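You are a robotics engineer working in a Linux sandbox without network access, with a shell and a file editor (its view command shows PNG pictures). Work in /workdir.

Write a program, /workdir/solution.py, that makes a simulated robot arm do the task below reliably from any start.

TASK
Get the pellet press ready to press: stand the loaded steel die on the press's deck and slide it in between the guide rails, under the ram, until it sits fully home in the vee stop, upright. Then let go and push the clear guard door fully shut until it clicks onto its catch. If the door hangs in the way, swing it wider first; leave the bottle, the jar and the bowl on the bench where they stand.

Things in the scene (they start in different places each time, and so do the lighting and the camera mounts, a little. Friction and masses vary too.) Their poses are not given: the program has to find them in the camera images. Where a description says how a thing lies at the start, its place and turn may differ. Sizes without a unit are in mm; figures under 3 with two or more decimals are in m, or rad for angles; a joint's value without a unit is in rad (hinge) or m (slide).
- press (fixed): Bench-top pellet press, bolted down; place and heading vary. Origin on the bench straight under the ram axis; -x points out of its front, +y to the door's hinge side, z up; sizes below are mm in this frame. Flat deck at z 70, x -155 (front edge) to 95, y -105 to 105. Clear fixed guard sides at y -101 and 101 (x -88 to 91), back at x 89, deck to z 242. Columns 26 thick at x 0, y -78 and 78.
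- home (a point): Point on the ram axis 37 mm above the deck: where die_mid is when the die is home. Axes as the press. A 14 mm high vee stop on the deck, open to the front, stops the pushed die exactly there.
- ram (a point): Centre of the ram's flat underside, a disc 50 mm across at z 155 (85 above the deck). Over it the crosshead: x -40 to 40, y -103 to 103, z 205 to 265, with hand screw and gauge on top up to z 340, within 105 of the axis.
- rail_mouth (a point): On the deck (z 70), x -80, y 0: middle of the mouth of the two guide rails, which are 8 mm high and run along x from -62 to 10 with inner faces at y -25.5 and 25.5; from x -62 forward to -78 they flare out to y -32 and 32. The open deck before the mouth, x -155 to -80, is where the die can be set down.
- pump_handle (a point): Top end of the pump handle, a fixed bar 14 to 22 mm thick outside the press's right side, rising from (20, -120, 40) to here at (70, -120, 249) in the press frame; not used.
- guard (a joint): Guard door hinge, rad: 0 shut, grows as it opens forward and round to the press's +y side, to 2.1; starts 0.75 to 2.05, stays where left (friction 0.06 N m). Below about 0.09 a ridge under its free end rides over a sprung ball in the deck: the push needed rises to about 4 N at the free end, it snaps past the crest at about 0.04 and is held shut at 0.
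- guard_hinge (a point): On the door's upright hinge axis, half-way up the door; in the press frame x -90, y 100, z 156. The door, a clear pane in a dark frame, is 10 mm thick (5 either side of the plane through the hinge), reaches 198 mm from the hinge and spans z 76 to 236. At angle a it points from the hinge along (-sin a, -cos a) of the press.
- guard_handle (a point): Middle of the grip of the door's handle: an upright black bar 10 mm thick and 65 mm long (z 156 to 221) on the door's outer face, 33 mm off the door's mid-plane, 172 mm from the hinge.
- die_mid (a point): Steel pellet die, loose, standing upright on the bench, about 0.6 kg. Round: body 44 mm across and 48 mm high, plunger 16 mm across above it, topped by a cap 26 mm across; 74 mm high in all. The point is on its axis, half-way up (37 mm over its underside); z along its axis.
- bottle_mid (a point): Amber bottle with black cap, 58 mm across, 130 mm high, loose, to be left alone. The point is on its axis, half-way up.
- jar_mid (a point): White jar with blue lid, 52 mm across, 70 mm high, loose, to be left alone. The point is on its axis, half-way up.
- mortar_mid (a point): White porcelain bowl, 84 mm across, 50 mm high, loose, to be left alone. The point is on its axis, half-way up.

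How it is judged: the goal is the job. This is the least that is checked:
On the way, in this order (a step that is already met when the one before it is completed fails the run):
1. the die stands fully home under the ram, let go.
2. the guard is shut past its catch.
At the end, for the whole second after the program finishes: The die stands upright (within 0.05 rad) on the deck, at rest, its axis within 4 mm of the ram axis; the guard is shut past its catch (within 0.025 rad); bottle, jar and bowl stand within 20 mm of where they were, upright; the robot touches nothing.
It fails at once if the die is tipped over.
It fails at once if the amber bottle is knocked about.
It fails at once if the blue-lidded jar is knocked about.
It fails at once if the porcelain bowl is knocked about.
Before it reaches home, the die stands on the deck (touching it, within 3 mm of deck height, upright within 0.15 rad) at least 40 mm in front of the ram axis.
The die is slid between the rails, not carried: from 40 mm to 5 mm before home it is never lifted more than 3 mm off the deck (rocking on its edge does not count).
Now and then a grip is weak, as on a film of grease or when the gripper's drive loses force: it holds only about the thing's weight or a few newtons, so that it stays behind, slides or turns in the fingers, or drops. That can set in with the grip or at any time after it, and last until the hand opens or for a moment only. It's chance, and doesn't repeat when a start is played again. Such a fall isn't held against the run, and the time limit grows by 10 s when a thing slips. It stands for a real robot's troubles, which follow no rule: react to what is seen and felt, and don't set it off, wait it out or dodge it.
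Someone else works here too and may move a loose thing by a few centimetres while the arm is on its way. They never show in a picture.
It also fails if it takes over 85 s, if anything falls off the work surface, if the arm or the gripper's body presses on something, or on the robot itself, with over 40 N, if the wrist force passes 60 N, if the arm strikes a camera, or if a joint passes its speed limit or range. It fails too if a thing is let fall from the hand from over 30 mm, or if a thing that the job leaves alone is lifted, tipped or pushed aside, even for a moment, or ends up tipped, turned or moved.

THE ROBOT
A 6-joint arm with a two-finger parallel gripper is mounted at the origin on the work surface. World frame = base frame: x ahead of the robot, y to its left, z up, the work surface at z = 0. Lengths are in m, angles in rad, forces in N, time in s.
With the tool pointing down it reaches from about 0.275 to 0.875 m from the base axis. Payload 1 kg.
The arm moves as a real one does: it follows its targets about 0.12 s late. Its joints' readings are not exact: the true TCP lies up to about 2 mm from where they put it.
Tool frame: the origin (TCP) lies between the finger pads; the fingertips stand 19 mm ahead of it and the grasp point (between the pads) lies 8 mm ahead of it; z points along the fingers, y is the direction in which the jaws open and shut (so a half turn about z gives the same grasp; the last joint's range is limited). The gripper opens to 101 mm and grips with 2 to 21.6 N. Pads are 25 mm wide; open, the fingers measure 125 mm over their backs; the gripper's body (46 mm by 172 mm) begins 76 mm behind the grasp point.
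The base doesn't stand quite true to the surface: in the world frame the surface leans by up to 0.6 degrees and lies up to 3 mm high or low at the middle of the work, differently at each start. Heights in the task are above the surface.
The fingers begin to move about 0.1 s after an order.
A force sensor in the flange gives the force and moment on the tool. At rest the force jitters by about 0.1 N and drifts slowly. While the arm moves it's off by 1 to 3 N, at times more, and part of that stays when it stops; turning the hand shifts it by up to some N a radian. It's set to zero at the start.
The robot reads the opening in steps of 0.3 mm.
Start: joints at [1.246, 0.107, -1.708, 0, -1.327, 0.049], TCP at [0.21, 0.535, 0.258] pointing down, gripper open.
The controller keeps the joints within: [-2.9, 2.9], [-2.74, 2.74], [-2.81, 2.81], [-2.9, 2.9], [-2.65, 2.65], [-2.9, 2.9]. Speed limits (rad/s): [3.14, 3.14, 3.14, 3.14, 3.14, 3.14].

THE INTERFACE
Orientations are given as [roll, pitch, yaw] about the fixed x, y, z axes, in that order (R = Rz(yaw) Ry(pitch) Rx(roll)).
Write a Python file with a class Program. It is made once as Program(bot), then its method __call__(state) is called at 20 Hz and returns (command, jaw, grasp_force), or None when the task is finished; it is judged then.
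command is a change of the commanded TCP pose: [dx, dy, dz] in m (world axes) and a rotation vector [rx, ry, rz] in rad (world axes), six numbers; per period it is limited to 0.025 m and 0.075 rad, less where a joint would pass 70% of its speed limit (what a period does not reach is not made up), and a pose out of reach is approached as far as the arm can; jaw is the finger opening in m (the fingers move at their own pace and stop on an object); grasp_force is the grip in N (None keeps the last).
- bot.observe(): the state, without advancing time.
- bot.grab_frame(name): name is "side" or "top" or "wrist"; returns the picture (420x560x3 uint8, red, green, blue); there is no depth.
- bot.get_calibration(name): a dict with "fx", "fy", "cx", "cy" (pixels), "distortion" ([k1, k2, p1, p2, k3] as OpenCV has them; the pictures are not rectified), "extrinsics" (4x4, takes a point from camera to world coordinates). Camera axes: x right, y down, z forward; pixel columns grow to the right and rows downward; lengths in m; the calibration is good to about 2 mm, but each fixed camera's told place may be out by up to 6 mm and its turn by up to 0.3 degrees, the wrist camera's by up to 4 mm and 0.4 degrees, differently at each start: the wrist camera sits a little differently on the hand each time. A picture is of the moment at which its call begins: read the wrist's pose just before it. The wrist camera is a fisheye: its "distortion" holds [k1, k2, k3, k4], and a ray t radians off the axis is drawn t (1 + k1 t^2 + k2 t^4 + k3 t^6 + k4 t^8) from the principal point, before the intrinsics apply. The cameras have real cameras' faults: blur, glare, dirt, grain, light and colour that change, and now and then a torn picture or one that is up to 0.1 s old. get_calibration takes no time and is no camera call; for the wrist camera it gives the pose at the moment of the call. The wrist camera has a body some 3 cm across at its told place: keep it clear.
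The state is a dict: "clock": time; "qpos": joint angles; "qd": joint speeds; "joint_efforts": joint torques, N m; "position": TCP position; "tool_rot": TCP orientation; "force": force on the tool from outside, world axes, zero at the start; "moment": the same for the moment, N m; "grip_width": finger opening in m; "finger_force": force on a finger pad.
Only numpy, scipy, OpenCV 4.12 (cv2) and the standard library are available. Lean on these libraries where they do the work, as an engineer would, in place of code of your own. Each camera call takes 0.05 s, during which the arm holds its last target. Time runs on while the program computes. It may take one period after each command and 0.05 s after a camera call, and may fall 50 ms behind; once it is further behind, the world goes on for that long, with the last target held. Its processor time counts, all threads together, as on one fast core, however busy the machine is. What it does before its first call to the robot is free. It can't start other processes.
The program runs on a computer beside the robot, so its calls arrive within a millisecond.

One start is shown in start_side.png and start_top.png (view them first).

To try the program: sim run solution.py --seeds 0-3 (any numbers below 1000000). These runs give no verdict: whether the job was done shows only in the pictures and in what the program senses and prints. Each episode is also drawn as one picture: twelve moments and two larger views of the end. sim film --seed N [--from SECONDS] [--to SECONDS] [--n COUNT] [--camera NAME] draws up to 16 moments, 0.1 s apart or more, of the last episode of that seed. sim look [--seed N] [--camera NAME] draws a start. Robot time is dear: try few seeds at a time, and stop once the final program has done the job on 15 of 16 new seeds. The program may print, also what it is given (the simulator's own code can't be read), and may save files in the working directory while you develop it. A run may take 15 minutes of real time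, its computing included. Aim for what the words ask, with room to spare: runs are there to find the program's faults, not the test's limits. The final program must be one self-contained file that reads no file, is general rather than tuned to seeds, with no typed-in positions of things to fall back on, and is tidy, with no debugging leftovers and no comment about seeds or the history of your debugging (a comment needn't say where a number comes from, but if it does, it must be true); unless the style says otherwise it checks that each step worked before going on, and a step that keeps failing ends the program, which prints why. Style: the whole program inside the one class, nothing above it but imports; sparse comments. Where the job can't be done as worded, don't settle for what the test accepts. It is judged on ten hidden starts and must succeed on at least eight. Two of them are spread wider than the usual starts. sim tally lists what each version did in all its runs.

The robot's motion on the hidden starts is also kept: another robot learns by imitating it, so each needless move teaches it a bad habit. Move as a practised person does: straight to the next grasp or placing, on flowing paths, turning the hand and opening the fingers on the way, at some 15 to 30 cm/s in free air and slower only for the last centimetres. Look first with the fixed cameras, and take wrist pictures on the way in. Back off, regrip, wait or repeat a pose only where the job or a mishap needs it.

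View /workdir/start_side.png

View /workdir/start_top.png

```bash
cd /workdir; ls -la; sim --help; sim run --help; sim look --help; sim film --help; nproc; python3 -c "import cv2,scipy,numpy;print(cv2.__version__,scipy.__version__,numpy.__version__)"; pip list 2>/dev/null
```

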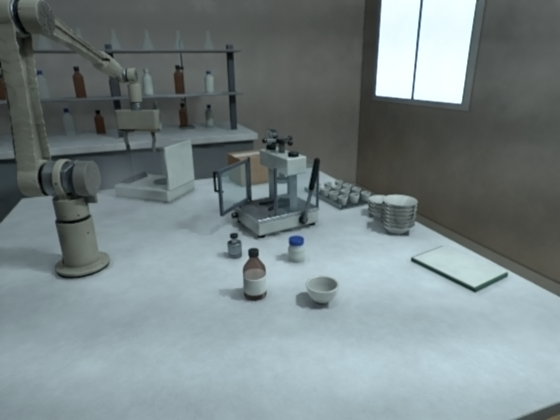

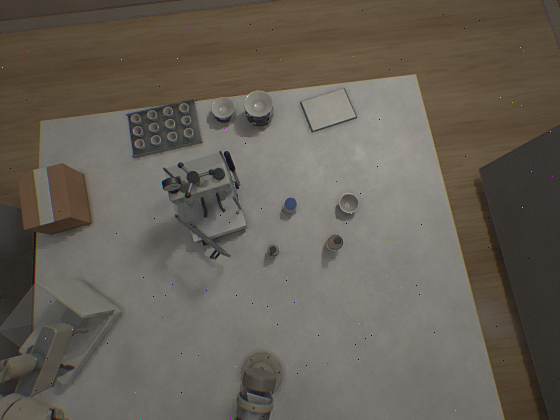

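```text
total 556
drwxr-xr-x  3 agent agent   4096 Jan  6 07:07 .
drwxr-xr-x 23 root  root    4096 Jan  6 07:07 ..
drwxr-xr-x  2 agent agent   4096 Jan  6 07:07 pics
-rw-r--r--  1 agent agent 231132 Jan  1  1970 start_side.png
-rw-r--r--  1 agent agent 322742 Jan  1  1970 start_top.png
usage: sim [-h] {run,look,film,tally} ...

positional arguments:
  {run,look,film,tally}

options:
  -h, --help            show this help message and exit
usage: sim run [-h] [--seeds SEEDS] [--film] program

positional arguments:
  program

options:
  -h, --help     show this help message and exit
  --seeds SEEDS
  --film
usage: sim look [-h] [--seed SEED] [--camera CAMERA]

options:
  -h, --help       show this help message and exit
  --seed SEED
  --camera CAMERA
usage: sim film [-h] [--seed SEED] [--from START] [--to STOP] [--n N]
                [--camera CAMERA]

options:
  -h, --help       show this help message and exit
  --seed SEED
  --from START
  --to STOP
  --n N
  --camera CAMERA
4
4.12.0 1.16.1 2.3.5
```

```bash
cd /workdir; ls pics; for s in 0 1 2; do time sim look --seed $s; done; sim look --seed 0 --camera wrist; ls pics; sim tally
```

```text
picture: /workdir/pics/look_1.png
picture: /workdir/pics/look_2.png
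picture: /workdir/pics/look_3.png
picture: /workdir/pics/look_4.png
look_1.png
look_2.png
look_3.png
look_4.png
no runs yet

real	0m3.217s
user	0m0.032s
sys	0m0.008s

real	0m3.161s
user	0m0.028s
sys	0m0.011s

real	0m2.962s
user	0m0.033s
sys	0m0.004s
```

View /workdir/pics/look_1.png

View /workdir/pics/look_2.png

View /workdir/pics/look_4.png

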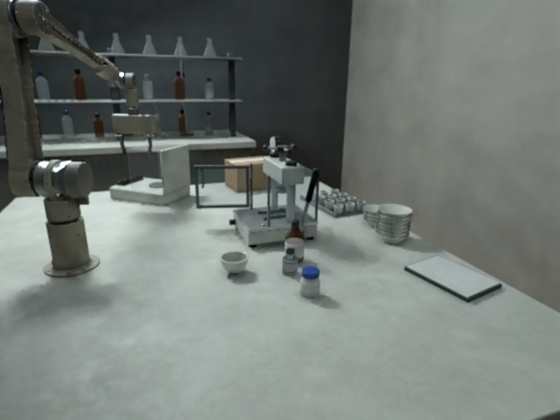

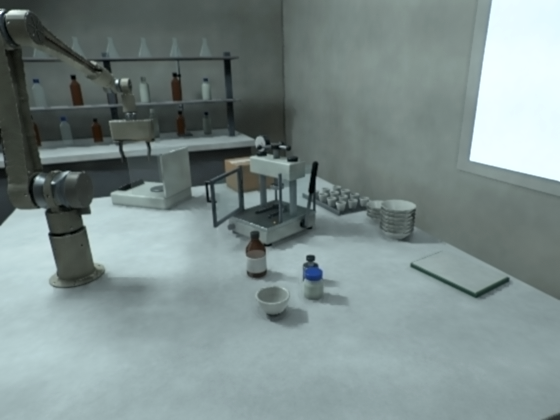

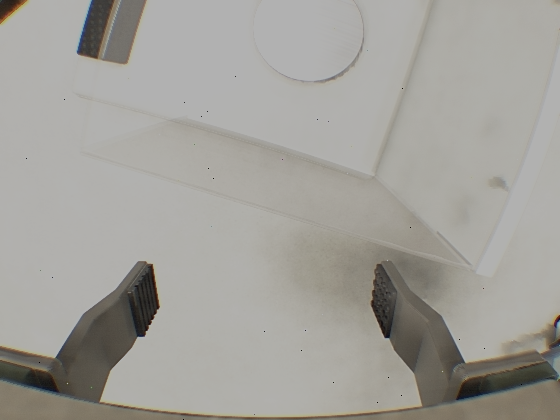

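```bash
cd /workdir; mkdir -p data dev; cat > dev/cap.py <<'E'
import numpy as np, pickle, os, glob
class Program:
    def __init__(self, bot):
        self.bot=bot
    def __call__(self, s):
        b=self.bot
        d={'state':s}
        for n in ('top','side','wrist'):
            d[n+'_cal']=b.get_calibration(n)
            d[n]=[b.grab_frame(n) for _ in range(3 if n!='wrist' else 1)]
        import hashlib
        h=hashlib.md5(np.asarray(d['top_cal']['extrinsics']).tobytes()).hexdigest()[:6]
        pickle.dump(d,open('/workdir/data/start_%s.pkl'%h,'wb'))
        print(h); 
        np.set_printoptions(precision=4,suppress=True)
        print(s)
        for n in ('top','side','wrist'): print(d[n+'_cal'])
        return None
E
time sim run dev/cap.py --seeds 0-1; ls data pics
```

```text
seed 0: ran (1.65 s)
  peaks (forces smoothed over 0.04 s; joint_speed as a share of its limit): {'wrist_N': 0.36, 'joint_speed': 0.0}
  printed:
    1f1b12
    {'clock': 0.0, 'qpos': array([ 1.2459,  0.1065, -1.7219,  0.0026, -1.3272,  0.049 ]), 'qd': array([ 0.0026,  0.0027, -0.0074,  0.0014, -0.0015, -0.0001]), 'joint_efforts': array([ -0.0657, -17.0907,  13.5897,  -0.6089,  -0.0832,   0.0065]), 'position': array([0.2074, 0.5298, 0.25  ]), 'tool_rot': array([-3.1398,  0.0141,  1.1963]), 'force': array([0., 0., 0.]), 'moment': array([-0.    , -0.0007,  0.0004]), 'finger_force': 0.0, 'grip_width': 0.100734}
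    {'fx': 320.4075, 'fy': 320.45125, 'cx': 281.24125000000004, 'cy': 205.66750000000002, 'distortion': array([-0.033 ,  0.0374,  0.0003, -0.0001, -0.013 ]), 'extrinsics': array([[-0.0241, -0.9739,  0.2258,  0.3373],
           [-0.9997,  0.0252,  0.0022, -0.1521],
           [-0.0078, -0.2257, -0.9742,  1.2758],
           [ 0.    ,  0.    ,  0.    ,  1.    ]])}
    {'fx': 384.8016666666667, 'fy': 384.8016666666667, 'cx': 279.5, 'cy': 209.5, 'distortion': array([-0.05,  0.06,  0.  ,  0.  ,  0.  ]), 'extrinsics': array([[ 0.9409, -0.0984,  0.324 ,  0.2281],
           [-0.3385, -0.2927,  0.8943, -1.1717],
           [ 0.0068, -0.9511, -0.3087,  0.5153],
           [ 0.    ,  0.    ,  0.    ,  1.    ]])}
    {'fx': 366.8875, 'fy': 366.625, 'cx': 279.5, 'cy': 209.5, 'distortion': array([-0.012,  0.   ,  0.   ,  0.   ]), 'extrinsics': array([[ 0.9303, -0.3478, -0.1165,  0.2452],
           [-0.3668, -0.8841, -0.2897,  0.6029],
           [-0.0022,  0.3122, -0.95  ,  0.3761],
           [ 0.    ,  0.    ,  0.    ,  1.    ]])}
seed 1: ran (1.65 s)
  peaks (forces smoothed over 0.04 s; joint_speed as a share of its limit): {'wrist_N': 0.54, 'joint_speed': 0.01}
  printed:
    a76aab
    {'clock': 0.0, 'qpos': array([ 1.246 ,  0.1163, -1.722 ,  0.0026, -1.3273,  0.049 ]), 'qd': array([-0.001 ,  0.0144, -0.0213,  0.0037, -0.0005,  0.0023]), 'joint_efforts': array([ -0.1213, -16.3723,  13.6256,  -0.6241,  -0.069 ,   0.0152]), 'position': array([0.2073, 0.5296, 0.2444]), 'tool_rot': array([-3.1403,  0.0241,  1.1964]), 'force': array([0., 0., 0.]), 'moment': array([0.0078, 0.0052, 0.0029]), 'finger_force': 0.0, 'grip_width': 0.100734}
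    {'fx': 320.4075, 'fy': 320.45125, 'cx': 281.24125000000004, 'cy': 205.66750000000002, 'distortion': array([-0.033 ,  0.0374,  0.0003, -0.0001, -0.013 ]), 'extrinsics': array([[-0.0385, -0.9735,  0.2254,  0.3303],
           [-0.9992,  0.0396,  0.0002, -0.1337],
           [-0.0091, -0.2253, -0.9743,  1.2962],
           [ 0.    ,  0.    ,  0.    ,  1.    ]])}
    {'fx': 384.8016666666667, 'fy': 384.8016666666667, 'cx': 279.5, 'cy': 209.5, 'distortion': array([-0.05,  0.06,  0.  ,  0.  ,  0.  ]), 'extrinsics': array([[ 0.9368, -0.1451,  0.3184,  0.232 ],
           [-0.3483, -0.2992,  0.8884, -1.1541],
           [-0.0336, -0.9431, -0.3308,  0.5361],
           [ 0.    ,  0.    ,  0.    ,  1.    ]])}
    {'fx': 366.8875, 'fy': 366.625, 'cx': 279.5, 'cy': 209.5, 'distortion': array([-0.012,  0.   ,  0.   ,  0.   ]), 'extrinsics': array([[ 0.9303, -0.3466, -0.1198,  0.2455],
           [-0.3667, -0.8809, -0.2992,  0.6039],
           [-0.0018,  0.3223, -0.9466,  0.3693],
           [ 0.    ,  0.    ,  0.    ,  1.    ]])}
2 run
data:
start_1f1b12.pkl
start_a76aab.pkl

pics:
look_1.png
look_2.png
look_3.png
look_4.png

real	0m4.735s
user	0m0.028s
sys	0m0.008s
```

```bash
cd /workdir; sed -i '/set_printoptions/,/_cal.\])$/d' dev/cap.py; cat dev/cap.py | tail -5; sim run dev/cap.py --seeds 0-23 | grep -E '^seed|^    [0-9a-f]{6}$' | paste - - | awk '{gsub(":","",$2); print $2,$NF}' > data/map.txt; while read s h; do mv data/start_$h.pkl data/s$s.pkl; done < data/map.txt; ls data
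cat > dev/mont.py <<'E'
import pickle,cv2,numpy as np
for cam,(x0,x1,y0,y1) in (('top',(100,420,90,330)),('side',(150,430,120,330))):
  for k in range(2):
    ims=[]
    for s in range(k*12,k*12+12):
        d=pickle.load(open(f'data/s{s}.pkl','rb'))
        im=cv2.resize(d[cam][0][y0:y1,x0:x1,::-1],(480,360),interpolation=cv2.INTER_CUBIC)
        cv2.putText(im,str(s),(5,20),0,.7,(0,0,255),2); ims.append(im)
    cv2.imwrite(f'pics/m_{cam}{k}.png',np.vstack([np.hstack(ims[i*4:i*4+4]) for i in range(3)]))
E
python3 dev/mont.py
```

```text
        import hashlib
        h=hashlib.md5(np.asarray(d['top_cal']['extrinsics']).tobytes()).hexdigest()[:6]
        pickle.dump(d,open('/workdir/data/start_%s.pkl'%h,'wb'))
        print(h); 
        return None
map.txt
s0.pkl
s1.pkl
s10.pkl
s11.pkl
s12.pkl
s13.pkl
s14.pkl
s15.pkl
s16.pkl
s17.pkl
s18.pkl
s19.pkl
s2.pkl
s20.pkl
s21.pkl
s22.pkl
s23.pkl
s3.pkl
s4.pkl
s5.pkl
s6.pkl
s7.pkl
s8.pkl
s9.pkl
```

View /workdir/pics/m_top0.png

View /workdir/pics/m_top1.png

View /workdir/pics/m_side0.png

View /workdir/pics/m_side1.png

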